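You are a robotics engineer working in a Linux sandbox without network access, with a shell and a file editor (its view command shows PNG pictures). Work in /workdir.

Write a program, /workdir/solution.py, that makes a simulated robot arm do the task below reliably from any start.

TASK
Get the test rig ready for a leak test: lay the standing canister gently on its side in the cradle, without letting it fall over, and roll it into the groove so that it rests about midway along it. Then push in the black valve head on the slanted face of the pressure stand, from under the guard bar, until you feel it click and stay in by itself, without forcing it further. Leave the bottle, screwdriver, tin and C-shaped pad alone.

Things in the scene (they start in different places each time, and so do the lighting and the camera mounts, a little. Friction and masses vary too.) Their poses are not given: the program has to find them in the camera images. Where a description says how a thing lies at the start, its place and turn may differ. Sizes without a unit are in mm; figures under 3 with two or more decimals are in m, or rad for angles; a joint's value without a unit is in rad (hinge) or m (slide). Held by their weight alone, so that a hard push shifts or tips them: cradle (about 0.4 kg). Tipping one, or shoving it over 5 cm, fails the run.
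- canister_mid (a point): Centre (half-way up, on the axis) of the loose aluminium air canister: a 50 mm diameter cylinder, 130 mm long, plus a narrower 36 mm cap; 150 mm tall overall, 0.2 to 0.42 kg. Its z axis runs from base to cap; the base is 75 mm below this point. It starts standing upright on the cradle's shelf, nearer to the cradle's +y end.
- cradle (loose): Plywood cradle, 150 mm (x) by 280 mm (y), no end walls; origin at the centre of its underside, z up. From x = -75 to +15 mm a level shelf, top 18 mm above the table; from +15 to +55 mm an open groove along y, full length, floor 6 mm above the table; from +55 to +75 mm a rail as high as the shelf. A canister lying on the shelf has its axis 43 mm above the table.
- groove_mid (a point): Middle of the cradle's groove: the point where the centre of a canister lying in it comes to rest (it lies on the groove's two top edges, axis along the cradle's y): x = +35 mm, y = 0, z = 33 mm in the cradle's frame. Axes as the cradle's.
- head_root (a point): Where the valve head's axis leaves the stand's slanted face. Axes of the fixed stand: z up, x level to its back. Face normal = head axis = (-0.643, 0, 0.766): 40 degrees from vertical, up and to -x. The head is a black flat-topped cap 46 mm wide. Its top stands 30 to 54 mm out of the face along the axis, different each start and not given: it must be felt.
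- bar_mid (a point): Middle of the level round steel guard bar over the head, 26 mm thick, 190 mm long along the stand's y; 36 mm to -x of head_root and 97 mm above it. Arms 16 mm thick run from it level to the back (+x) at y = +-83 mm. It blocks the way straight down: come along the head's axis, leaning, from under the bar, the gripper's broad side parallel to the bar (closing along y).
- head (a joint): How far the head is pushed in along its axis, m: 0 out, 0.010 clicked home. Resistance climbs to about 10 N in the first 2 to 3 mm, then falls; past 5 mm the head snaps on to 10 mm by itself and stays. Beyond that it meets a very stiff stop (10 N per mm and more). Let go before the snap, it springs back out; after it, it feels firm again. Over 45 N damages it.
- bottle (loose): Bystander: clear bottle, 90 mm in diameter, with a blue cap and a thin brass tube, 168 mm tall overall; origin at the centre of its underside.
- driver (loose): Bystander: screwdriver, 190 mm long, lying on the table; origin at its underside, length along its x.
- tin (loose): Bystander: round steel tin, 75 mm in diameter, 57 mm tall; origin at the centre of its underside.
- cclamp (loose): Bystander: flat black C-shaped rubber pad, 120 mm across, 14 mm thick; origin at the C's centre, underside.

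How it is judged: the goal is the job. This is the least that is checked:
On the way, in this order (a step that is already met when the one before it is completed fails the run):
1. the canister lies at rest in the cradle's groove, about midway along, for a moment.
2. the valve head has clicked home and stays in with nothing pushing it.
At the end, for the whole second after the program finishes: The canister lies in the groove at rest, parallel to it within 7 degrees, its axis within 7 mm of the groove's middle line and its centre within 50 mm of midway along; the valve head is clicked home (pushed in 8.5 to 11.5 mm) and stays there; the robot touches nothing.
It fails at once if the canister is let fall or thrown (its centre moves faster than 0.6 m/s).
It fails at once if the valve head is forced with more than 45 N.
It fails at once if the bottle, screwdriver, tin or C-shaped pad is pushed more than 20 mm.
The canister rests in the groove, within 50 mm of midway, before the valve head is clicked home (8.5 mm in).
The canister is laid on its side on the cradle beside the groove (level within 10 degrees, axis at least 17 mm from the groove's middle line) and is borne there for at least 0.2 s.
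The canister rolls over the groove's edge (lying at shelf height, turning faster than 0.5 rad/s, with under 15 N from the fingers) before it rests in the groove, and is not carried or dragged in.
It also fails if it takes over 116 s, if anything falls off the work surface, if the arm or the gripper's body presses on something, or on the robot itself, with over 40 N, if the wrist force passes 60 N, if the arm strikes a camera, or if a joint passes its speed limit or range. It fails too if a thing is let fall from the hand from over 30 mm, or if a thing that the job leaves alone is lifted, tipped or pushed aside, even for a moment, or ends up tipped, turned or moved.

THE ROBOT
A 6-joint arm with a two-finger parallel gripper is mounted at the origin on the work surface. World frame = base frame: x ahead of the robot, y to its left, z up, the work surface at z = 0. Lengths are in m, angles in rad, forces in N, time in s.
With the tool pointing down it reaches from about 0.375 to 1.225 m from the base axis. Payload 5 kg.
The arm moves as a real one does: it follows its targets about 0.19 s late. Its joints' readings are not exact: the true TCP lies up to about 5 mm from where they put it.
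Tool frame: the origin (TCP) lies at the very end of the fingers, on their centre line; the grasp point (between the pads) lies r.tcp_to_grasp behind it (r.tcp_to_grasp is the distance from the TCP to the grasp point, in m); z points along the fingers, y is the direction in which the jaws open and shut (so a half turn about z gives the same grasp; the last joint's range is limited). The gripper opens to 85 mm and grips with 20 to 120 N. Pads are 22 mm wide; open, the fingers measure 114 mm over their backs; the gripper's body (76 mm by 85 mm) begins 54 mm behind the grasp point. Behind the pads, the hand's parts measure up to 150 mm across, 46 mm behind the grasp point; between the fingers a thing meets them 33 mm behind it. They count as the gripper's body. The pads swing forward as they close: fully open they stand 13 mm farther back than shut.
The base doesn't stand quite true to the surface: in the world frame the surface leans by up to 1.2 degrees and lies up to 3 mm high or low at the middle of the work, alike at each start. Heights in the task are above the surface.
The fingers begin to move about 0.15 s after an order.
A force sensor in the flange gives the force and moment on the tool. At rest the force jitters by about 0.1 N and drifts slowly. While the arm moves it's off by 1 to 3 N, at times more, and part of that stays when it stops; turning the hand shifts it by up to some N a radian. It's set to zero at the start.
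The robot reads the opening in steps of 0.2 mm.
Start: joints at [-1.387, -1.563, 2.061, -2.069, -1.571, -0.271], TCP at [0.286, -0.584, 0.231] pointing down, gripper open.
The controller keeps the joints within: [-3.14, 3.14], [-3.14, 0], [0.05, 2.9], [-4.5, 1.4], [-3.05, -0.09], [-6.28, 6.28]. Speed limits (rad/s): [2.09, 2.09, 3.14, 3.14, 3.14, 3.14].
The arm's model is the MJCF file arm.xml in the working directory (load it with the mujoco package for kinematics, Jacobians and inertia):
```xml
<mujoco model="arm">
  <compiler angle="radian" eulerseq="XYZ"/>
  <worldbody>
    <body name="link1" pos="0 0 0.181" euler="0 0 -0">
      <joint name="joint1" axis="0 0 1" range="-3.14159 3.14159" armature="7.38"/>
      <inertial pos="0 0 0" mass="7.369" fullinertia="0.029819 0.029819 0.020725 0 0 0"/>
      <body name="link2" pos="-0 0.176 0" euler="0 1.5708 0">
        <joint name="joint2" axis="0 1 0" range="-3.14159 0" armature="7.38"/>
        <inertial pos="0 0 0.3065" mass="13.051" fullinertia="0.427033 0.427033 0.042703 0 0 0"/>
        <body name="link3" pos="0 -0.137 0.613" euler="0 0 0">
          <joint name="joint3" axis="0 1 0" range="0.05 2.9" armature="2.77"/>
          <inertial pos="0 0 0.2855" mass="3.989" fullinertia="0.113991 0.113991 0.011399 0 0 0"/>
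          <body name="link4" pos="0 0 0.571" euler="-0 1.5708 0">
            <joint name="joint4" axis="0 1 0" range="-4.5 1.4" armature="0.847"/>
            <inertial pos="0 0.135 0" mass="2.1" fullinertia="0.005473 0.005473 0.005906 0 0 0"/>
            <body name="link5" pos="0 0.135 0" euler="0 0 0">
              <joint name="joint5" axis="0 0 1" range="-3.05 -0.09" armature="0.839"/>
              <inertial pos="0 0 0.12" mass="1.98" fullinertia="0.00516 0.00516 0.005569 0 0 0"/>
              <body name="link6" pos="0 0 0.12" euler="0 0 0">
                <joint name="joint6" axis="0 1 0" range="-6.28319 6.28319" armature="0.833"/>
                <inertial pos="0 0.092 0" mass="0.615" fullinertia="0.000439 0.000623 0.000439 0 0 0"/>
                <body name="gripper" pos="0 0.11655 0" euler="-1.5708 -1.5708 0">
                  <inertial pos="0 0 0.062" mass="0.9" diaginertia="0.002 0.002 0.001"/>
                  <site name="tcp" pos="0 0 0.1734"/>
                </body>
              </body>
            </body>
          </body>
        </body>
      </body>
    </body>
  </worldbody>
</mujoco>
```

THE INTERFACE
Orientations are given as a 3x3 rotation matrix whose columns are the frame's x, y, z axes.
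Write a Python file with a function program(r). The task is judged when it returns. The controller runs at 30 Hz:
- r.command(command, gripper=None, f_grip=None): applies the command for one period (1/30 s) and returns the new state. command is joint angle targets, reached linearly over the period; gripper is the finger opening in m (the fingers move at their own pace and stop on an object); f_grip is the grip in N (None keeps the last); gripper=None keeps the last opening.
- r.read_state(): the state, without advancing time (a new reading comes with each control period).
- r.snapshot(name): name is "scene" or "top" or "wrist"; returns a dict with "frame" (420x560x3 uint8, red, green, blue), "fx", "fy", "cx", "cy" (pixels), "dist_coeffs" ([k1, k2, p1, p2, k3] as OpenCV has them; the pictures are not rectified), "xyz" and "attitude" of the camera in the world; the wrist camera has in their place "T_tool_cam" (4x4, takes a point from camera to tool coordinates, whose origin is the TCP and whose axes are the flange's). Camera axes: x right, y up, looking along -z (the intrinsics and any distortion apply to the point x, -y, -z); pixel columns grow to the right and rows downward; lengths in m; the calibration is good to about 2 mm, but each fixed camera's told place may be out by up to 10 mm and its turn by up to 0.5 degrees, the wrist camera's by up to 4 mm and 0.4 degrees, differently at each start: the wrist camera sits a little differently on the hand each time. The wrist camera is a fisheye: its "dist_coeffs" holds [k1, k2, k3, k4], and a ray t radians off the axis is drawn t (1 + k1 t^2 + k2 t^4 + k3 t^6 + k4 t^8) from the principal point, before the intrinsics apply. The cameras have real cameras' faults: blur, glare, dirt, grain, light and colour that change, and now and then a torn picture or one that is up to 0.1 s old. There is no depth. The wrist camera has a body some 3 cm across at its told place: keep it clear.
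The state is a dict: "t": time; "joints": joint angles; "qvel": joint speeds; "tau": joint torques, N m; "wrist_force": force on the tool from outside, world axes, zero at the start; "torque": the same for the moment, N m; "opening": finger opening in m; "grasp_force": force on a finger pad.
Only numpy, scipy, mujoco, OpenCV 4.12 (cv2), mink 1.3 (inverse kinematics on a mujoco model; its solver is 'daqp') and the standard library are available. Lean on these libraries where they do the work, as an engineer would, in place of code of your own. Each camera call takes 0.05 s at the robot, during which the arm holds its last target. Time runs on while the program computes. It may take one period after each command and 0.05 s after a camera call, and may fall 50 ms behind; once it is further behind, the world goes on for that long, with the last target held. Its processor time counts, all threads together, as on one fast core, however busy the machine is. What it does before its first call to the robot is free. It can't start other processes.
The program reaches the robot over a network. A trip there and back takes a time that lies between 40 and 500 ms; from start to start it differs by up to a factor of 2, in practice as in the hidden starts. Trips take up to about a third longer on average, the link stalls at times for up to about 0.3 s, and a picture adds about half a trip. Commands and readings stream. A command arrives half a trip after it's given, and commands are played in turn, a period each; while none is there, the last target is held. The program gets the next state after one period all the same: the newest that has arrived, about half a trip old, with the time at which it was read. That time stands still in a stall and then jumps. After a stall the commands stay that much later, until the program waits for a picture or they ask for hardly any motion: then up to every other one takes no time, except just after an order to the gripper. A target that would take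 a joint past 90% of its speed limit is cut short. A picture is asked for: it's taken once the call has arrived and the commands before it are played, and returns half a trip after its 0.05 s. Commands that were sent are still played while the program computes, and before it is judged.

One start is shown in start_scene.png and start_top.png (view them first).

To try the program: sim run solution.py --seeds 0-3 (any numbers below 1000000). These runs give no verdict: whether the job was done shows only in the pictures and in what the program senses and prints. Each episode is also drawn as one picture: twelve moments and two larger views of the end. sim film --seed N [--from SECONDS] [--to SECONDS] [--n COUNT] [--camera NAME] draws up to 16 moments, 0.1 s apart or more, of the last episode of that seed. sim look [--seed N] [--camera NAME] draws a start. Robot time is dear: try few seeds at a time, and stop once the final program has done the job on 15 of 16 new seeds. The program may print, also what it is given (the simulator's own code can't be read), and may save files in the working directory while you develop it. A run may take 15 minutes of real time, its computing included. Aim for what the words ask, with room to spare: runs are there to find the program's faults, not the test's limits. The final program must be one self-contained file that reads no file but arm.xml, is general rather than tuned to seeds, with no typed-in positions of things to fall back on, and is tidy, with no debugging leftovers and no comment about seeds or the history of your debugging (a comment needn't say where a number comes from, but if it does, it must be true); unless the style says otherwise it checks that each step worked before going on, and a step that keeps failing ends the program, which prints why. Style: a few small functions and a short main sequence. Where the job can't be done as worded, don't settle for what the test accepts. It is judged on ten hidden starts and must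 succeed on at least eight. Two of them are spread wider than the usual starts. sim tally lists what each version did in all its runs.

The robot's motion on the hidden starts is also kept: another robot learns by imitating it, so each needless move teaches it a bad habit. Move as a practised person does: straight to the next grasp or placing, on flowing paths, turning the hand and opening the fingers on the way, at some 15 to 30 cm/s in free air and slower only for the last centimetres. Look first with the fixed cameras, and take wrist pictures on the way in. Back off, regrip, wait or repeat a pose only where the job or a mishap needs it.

View /workdir/start_scene.png

View /workdir/start_top.png

```bash
cd /workdir; ls -la; cat arm.xml | head -5; sim --help; sim run --help; sim look --help; sim film --help; nproc; python -V; pip list 2>/dev/null
```

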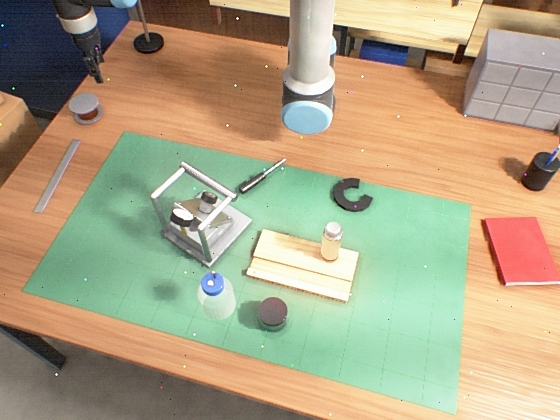

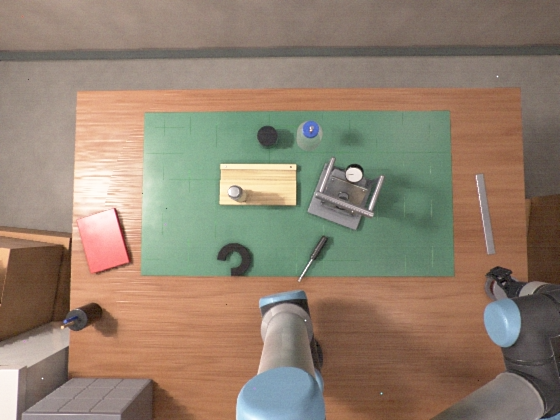

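```text
total 692
drwxr-xr-x  3 agent agent   4096 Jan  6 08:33 .
drwxr-xr-x 23 root  root    4096 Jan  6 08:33 ..
-rw-r--r--  1 agent agent   1916 Jan  1  1970 arm.xml
drwxr-xr-x  2 agent agent   4096 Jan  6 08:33 pics
-rw-r--r--  1 agent agent 351656 Jan  1  1970 start_scene.png
-rw-r--r--  1 agent agent 337873 Jan  1  1970 start_top.png
<mujoco model="arm">
  <compiler angle="radian" eulerseq="XYZ"/>
  <worldbody>
    <body name="link1" pos="0 0 0.181" euler="0 0 -0">
      <joint name="joint1" axis="0 0 1" range="-3.14159 3.14159" armature="7.38"/>
usage: sim [-h] {run,look,film,tally} ...

positional arguments:
  {run,look,film,tally}

options:
  -h, --help            show this help message and exit
usage: sim run [-h] [--seeds SEEDS] [--film] program

positional arguments:
  program

options:
  -h, --help     show this help message and exit
  --seeds SEEDS
  --film
usage: sim look [-h] [--seed SEED] [--camera CAMERA]

options:
  -h, --help       show this help message and exit
  --seed SEED
  --camera CAMERA
usage: sim film [-h] [--seed SEED] [--from START] [--to STOP] [--n N]
                [--camera CAMERA]

options:
  -h, --help       show this help message and exit
  --seed SEED
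  --from START
  --to STOP
  --n N
  --camera CAMERA
4
Python 3.13.15
```

```bash
cd /workdir; for s in 1 2; do sim look --seed $s; done; sim look --seed 1 --camera wrist; sim tally; ls pics; python -c "
import cv2
for n in ['scene','top']:
    im=cv2.imread(f'start_{n}.png'); c=im[140:340,130:400] if n=='scene' else im[100:300,180:450]
    cv2.imwrite(f'/tmp/z_{n}.png',cv2.resize(c,None,fx=4,fy=4,interpolation=cv2.INTER_CUBIC))
"
```

View /tmp/z_scene.png

View /tmp/z_top.png

```text
picture: /workdir/pics/look_1.png
picture: /workdir/pics/look_2.png
picture: /workdir/pics/look_3.png
no runs yet
look_1.png
look_2.png
look_3.png
```

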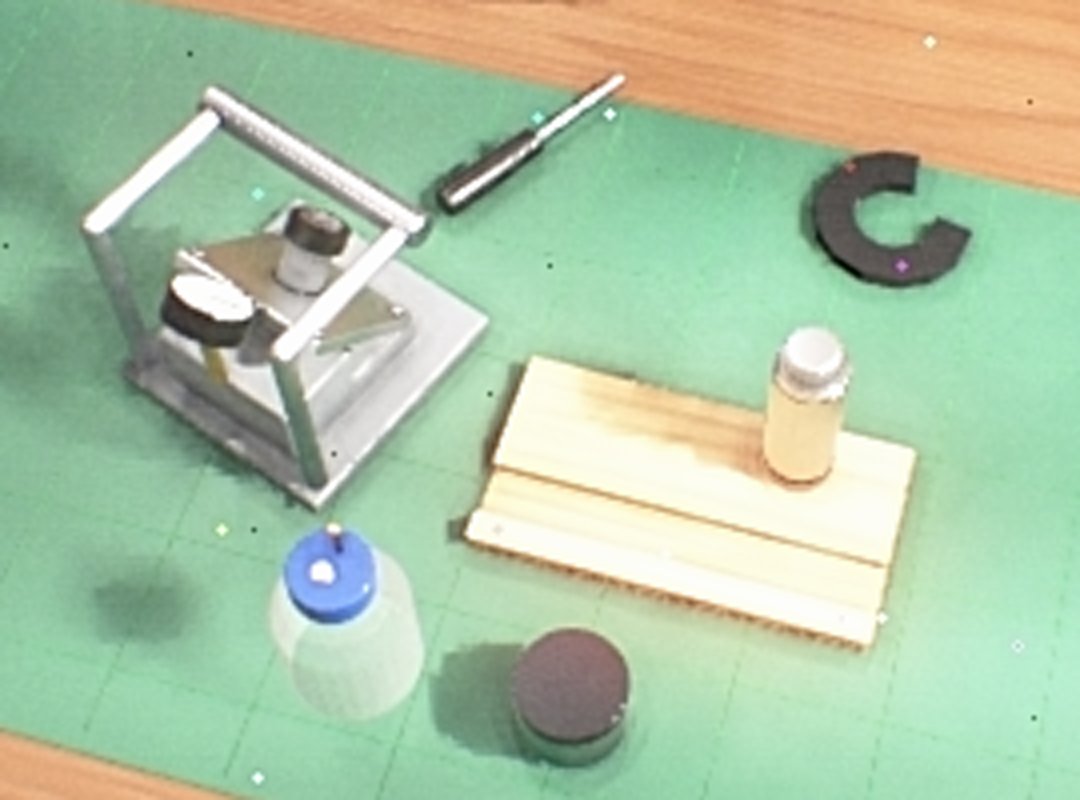

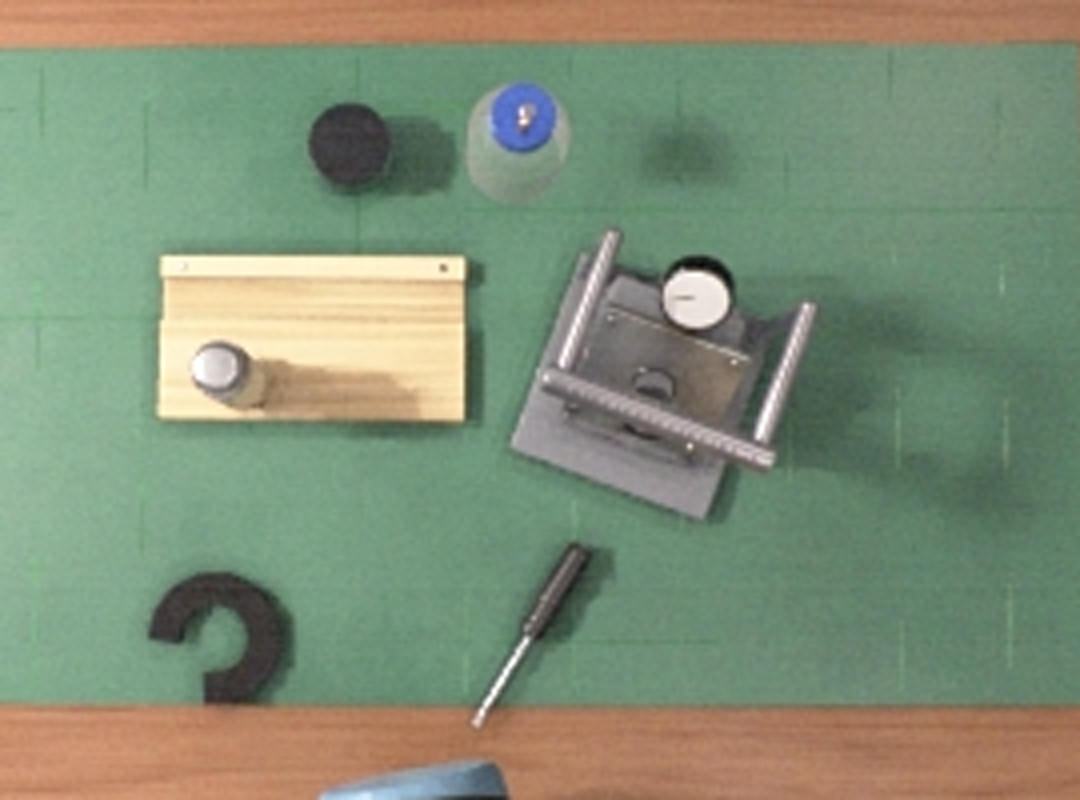

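View /workdir/pics/look_1.png

View /workdir/pics/look_2.png

View /workdir/pics/look_3.png

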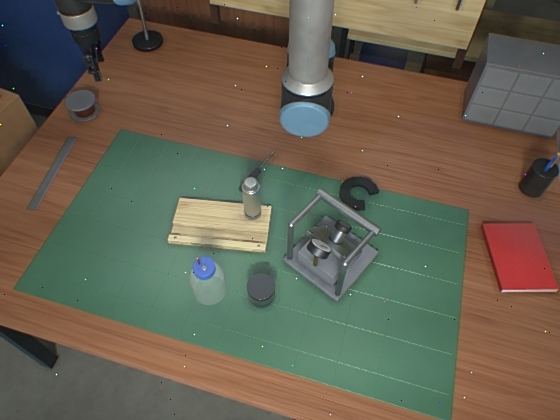

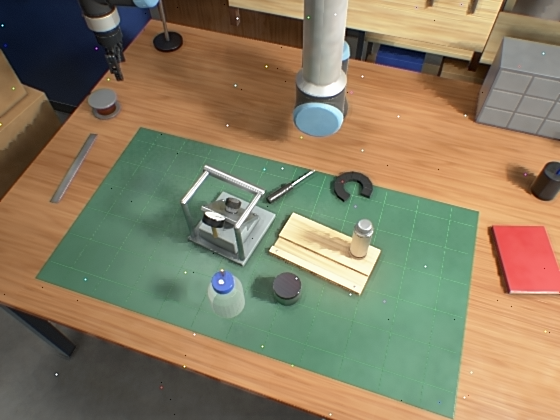

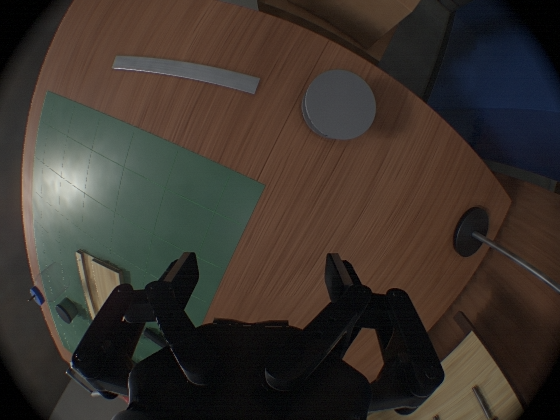

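```bash
cd /workdir; mkdir -p dev data; cat > dev/grab.py <<'E'
import pickle, time, numpy as np, os
def program(r):
    d={'state':r.read_state(),'g':r.tcp_to_grasp}
    for n in ['top','scene','top','scene','wrist']:
        d.setdefault(n,[]).append(r.snapshot(n)); print(n, r.read_state()['t'])
    k=len([f for f in os.listdir('data') if f.startswith('g_')])
    name='data/g_%d.pkl'%(int(d['top'][0]['frame'].astype(int).sum())%100000)
    pickle.dump(d,open(name,'wb')); print('saved',name)
    np.set_printoptions(precision=4,suppress=True)
    print(d['state'],d['g'])
    for n in ['top','scene','wrist']: print({k:v for k,v in d[n][0].items() if k!='frame'})
E
time sim run dev/grab.py --seeds 0-1
```

```text
seed 0: ran (2.68 s)
  peaks (forces smoothed over 0.04 s; joint_speed as a share of its limit): {'wrist_N': 0.03, 'joint_speed': 0.0}
  printed:
    top 0.2
    scene 0.475
    top 0.75
    scene 1.025
    wrist 1.3083
    saved data/g_95723.pkl
    {'t': 0.0, 'joints': array([-1.387 , -1.5633,  2.0612, -2.0688, -1.5708, -0.271 ]), 'qvel': array([ 0.0001, -0.0003, -0.0015, -0.0003, -0.0014, -0.0001]), 'tau': array([  0.5753, -42.1404, -41.3524,  -4.1111,   0.0128,   0.0052]), 'wrist_force': array([0., 0., 0.]), 'torque': array([-0.0001, -0.0009,  0.0005]), 'grasp_force': 0.0, 'opening': 0.085444} 0.0187
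    {'fx': 342.6325, 'fy': 342.23875, 'cx': 279.8675, 'cy': 208.63375, 'dist_coeffs': array([-0.0539,  0.0591, -0.0008,  0.0007, -0.0192]), 'xyz': array([0.4752, 0.0393, 1.2658]), 'attitude': array([[-0.0102,  0.9978, -0.0651],
           [-0.9999, -0.0098,  0.0054],
           [ 0.0048,  0.0651,  0.9979]])}
    {'fx': 468.46625, 'fy': 468.46625, 'cx': 279.5, 'cy': 209.5, 'dist_coeffs': array([0., 0., 0., 0., 0.]), 'xyz': array([1.234 , 0.2791, 1.1922]), 'attitude': array([[-0.323 , -0.776 ,  0.5418],
           [ 0.9463, -0.2715,  0.1753],
           [ 0.0111,  0.5693,  0.822 ]])}
    {'fx': 232.00187499999998, 'fy': 232.29062500000003, 'cx': 276.4025, 'cy': 208.84375, 'dist_coeffs': array([-0.0184, -0.0012, -0.0013,  0.    ]), 'T_tool_cam': array([[-0.0003,  0.9525,  0.3046,  0.0776],
           [ 1.    ,  0.0005, -0.0006,  0.0078],
           [-0.0008,  0.3046, -0.9525, -0.1434],
           [ 0.    ,  0.    ,  0.    ,  1.    ]])}
seed 1: ran (3.29 s)
  peaks (forces smoothed over 0.04 s; joint_speed as a share of its limit): {'wrist_N': 0.03, 'joint_speed': 0.0}
  printed:
    top 0.2917
    scene 0.7
    top 1.0917
    scene 1.4917
    wrist 1.8667
    saved data/g_68613.pkl
    {'t': 0.0, 'joints': array([-1.387 , -1.5633,  2.0612, -2.0688, -1.5708, -0.271 ]), 'qvel': array([-0.0008,  0.0004, -0.0013,  0.0002,  0.0012,  0.001 ]), 'tau': array([  0.5782, -42.1576, -41.3459,  -4.1092,   0.0273,   0.0122]), 'wrist_force': array([0., 0., 0.]), 'torque': array([0.0101, 0.0067, 0.0038]), 'grasp_force': 0.0, 'opening': 0.085444} 0.0187
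    {'fx': 342.6325, 'fy': 342.23875, 'cx': 279.8675, 'cy': 208.63375, 'dist_coeffs': array([-0.0539,  0.0591, -0.0008,  0.0007, -0.0192]), 'xyz': array([0.453 , 0.0514, 1.284 ]), 'attitude': array([[-0.02  ,  0.997 , -0.0752],
           [-0.9998, -0.0201, -0.0005],
           [-0.002 ,  0.0752,  0.9972]])}
    {'fx': 468.46625, 'fy': 468.46625, 'cx': 279.5, 'cy': 209.5, 'dist_coeffs': array([0., 0., 0., 0., 0.]), 'xyz': array([1.238 , 0.2587, 1.15  ]), 'attitude': array([[-0.2864, -0.7833,  0.5518],
           [ 0.9581, -0.2392,  0.1577],
           [ 0.0085,  0.5738,  0.8189]])}
    {'fx': 232.00187499999998, 'fy': 232.29062500000003, 'cx': 276.4025, 'cy': 208.84375, 'dist_coeffs': array([-0.0184, -0.0012, -0.0013,  0.    ]), 'T_tool_cam': array([[-0.0003,  0.9525,  0.3046,  0.0776],
           [ 1.    ,  0.0005, -0.0006,  0.0078],
           [-0.0008,  0.3046, -0.9525, -0.1434],
           [ 0.    ,  0.    ,  0.    ,  1.    ]])}
2 run

real	0m4.608s
user	0m0.029s
sys	0m0.004s
```

```bash
cd /workdir; sim run dev/grab.py --seeds 2-17 | grep -E "seed|saved" | paste - - | awk '{print $2,$NF}' | tr -d ':' > /tmp/map; echo "0 data/g_95723.pkl" >>/tmp/map; echo "1 data/g_68613.pkl" >> /tmp/map; while read s f; do mv $f data/s$s.pkl; done < /tmp/map; ls data; python -c "
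import cv2,pickle,numpy as np
for n in ['scene','top']:
    ims=[]
    for s in range(18):
        im=pickle.load(open(f'data/s{s}.pkl','rb'))[n][0]['frame'][...,::-1]
        c=im[130:350,130:420] if n=='scene' else im[90:310,150:440]
        ims.append(cv2.resize(c,None,fx=1.4,fy=1.4,interpolation=cv2.INTER_CUBIC))
    ims+= [ims[0]*0]*2
    cv2.imwrite(f'/tmp/z_{n}.png',np.vstack([np.hstack(ims[i:i+4]) for i in range(0,20,4)]))
"
```

View /tmp/z_scene.png

View /tmp/z_top.png

```text
s0.pkl
s1.pkl
s10.pkl
s11.pkl
s12.pkl
s13.pkl
s14.pkl
s15.pkl
s16.pkl
s17.pkl
s2.pkl
s3.pkl
s4.pkl
s5.pkl
s6.pkl
s7.pkl
s8.pkl
s9.pkl
```

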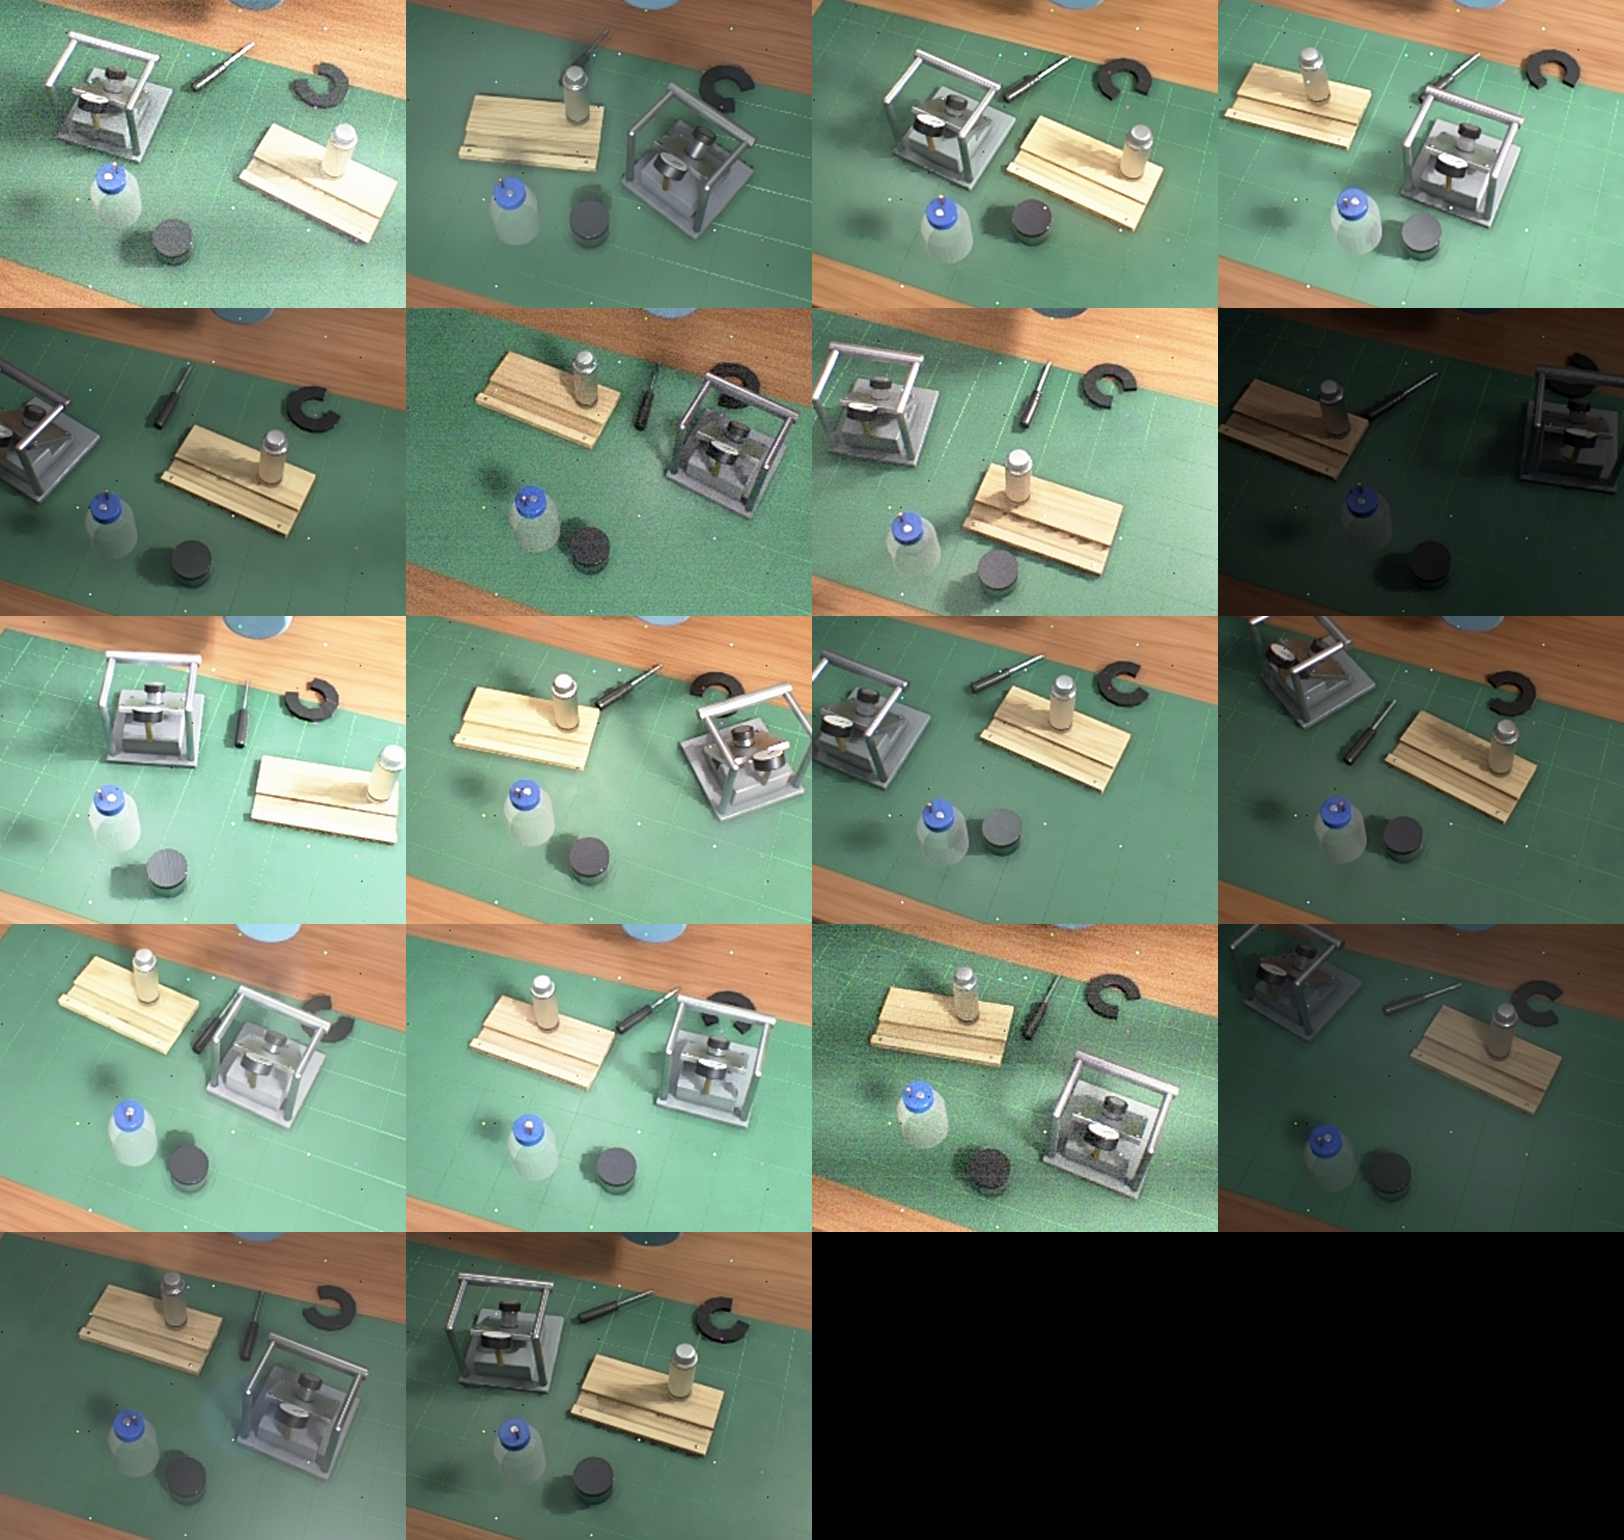

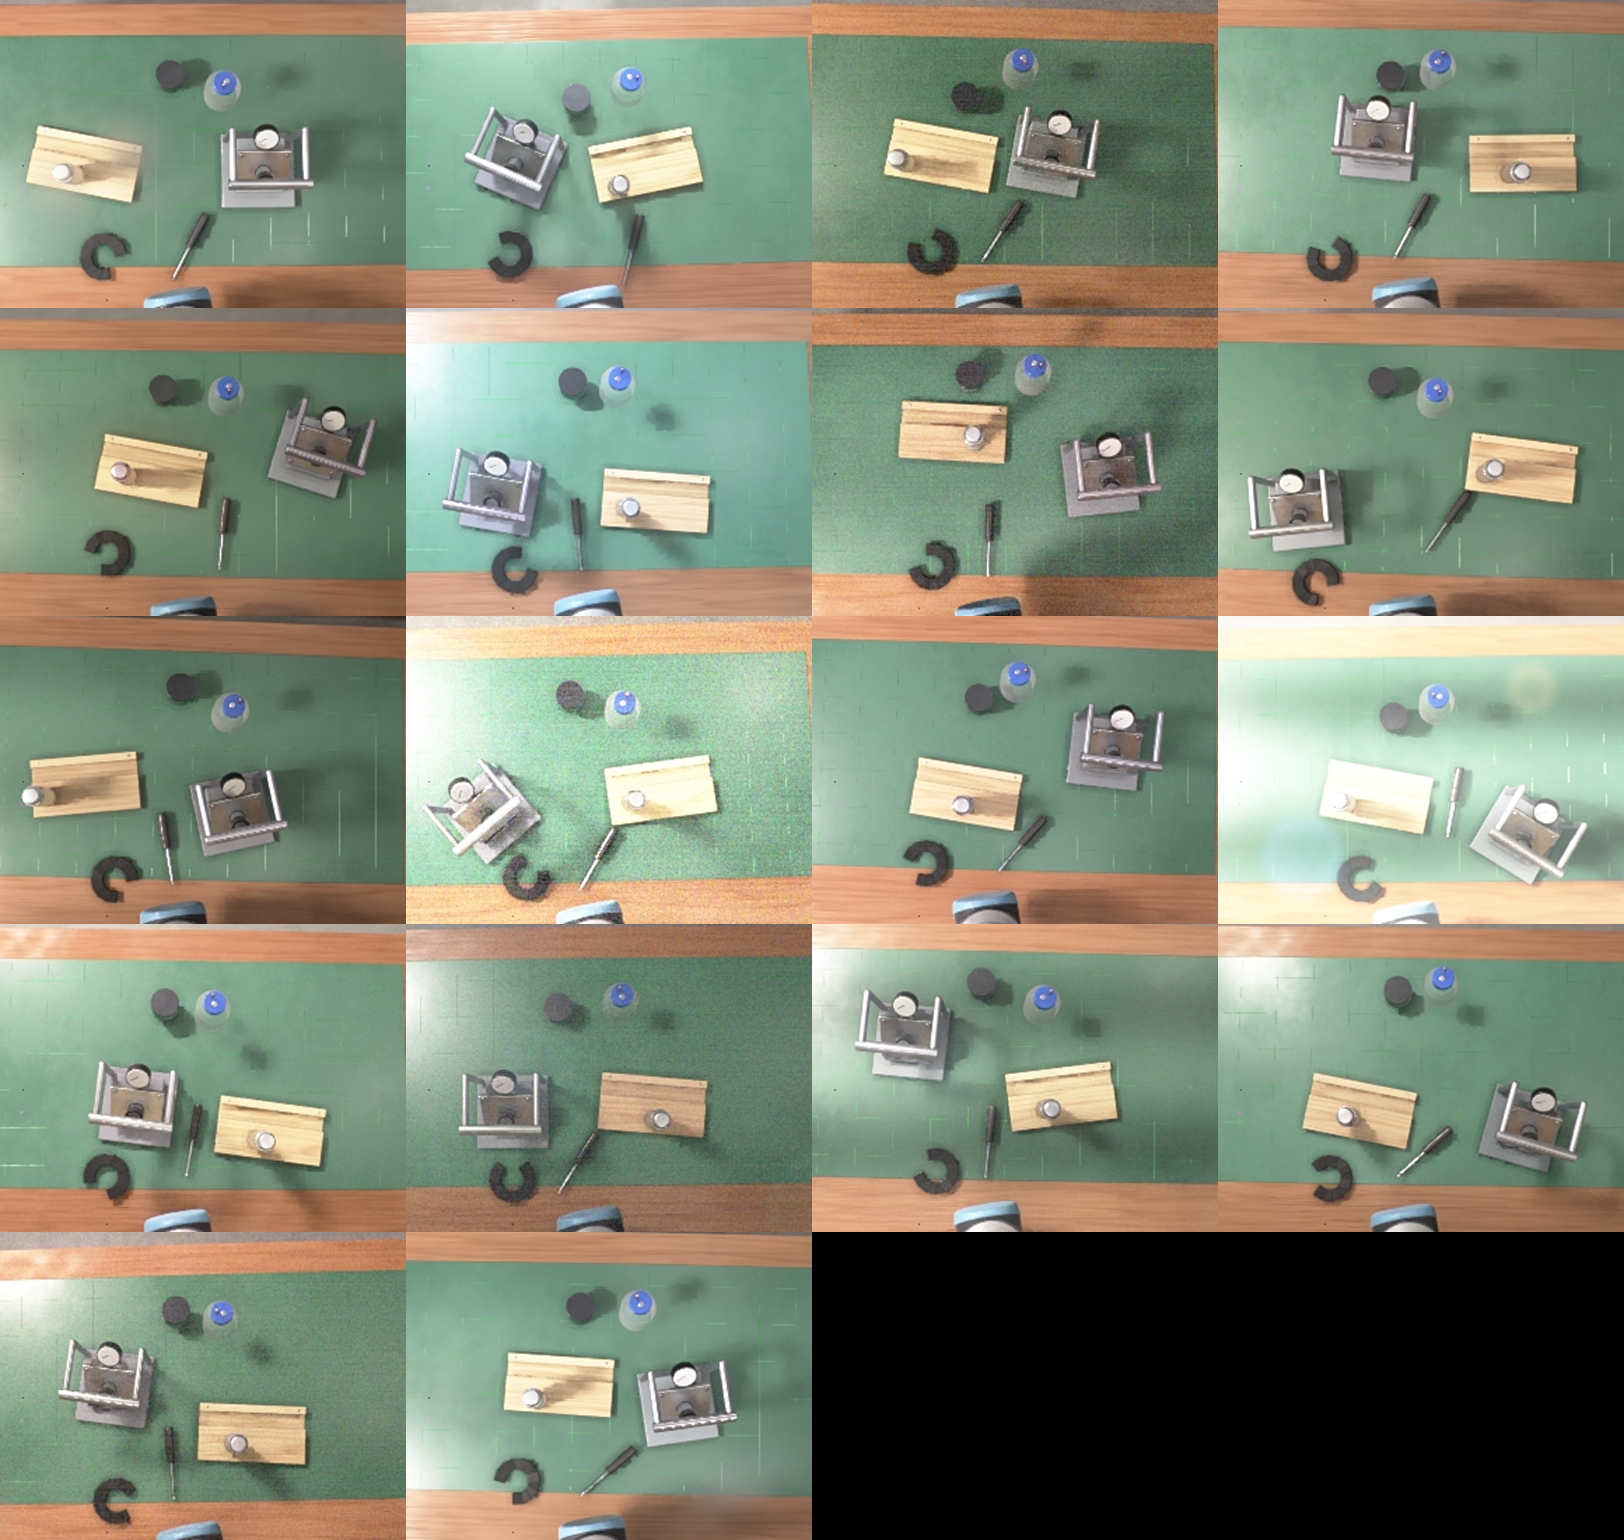

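```bash
cd /workdir; cat > dev/crop.py <<'E'
import cv2,pickle,numpy as np,sys
s=int(sys.argv[1]); d=pickle.load(open(f'data/s{s}.pkl','rb'))
out=[]
for n,(x,y) in zip(['top','scene'],[eval(sys.argv[2]),eval(sys.argv[3])]):
    im=np.mean([k['frame'][...,::-1] for k in d[n]],0)
    c=im[y:y+110,x:x+110]; c=np.clip(255*(c/np.percentile(c,99.5))**.8,0,255).astype(np.uint8)
    c=cv2.resize(c,None,fx=8,fy=8,interpolation=cv2.INTER_CUBIC); out.append(c)
cv2.imwrite('/tmp/z.png',np.hstack(out))
E
python dev/crop.py 17 "(295,160)" "(145,150)"
```

View /tmp/z.png

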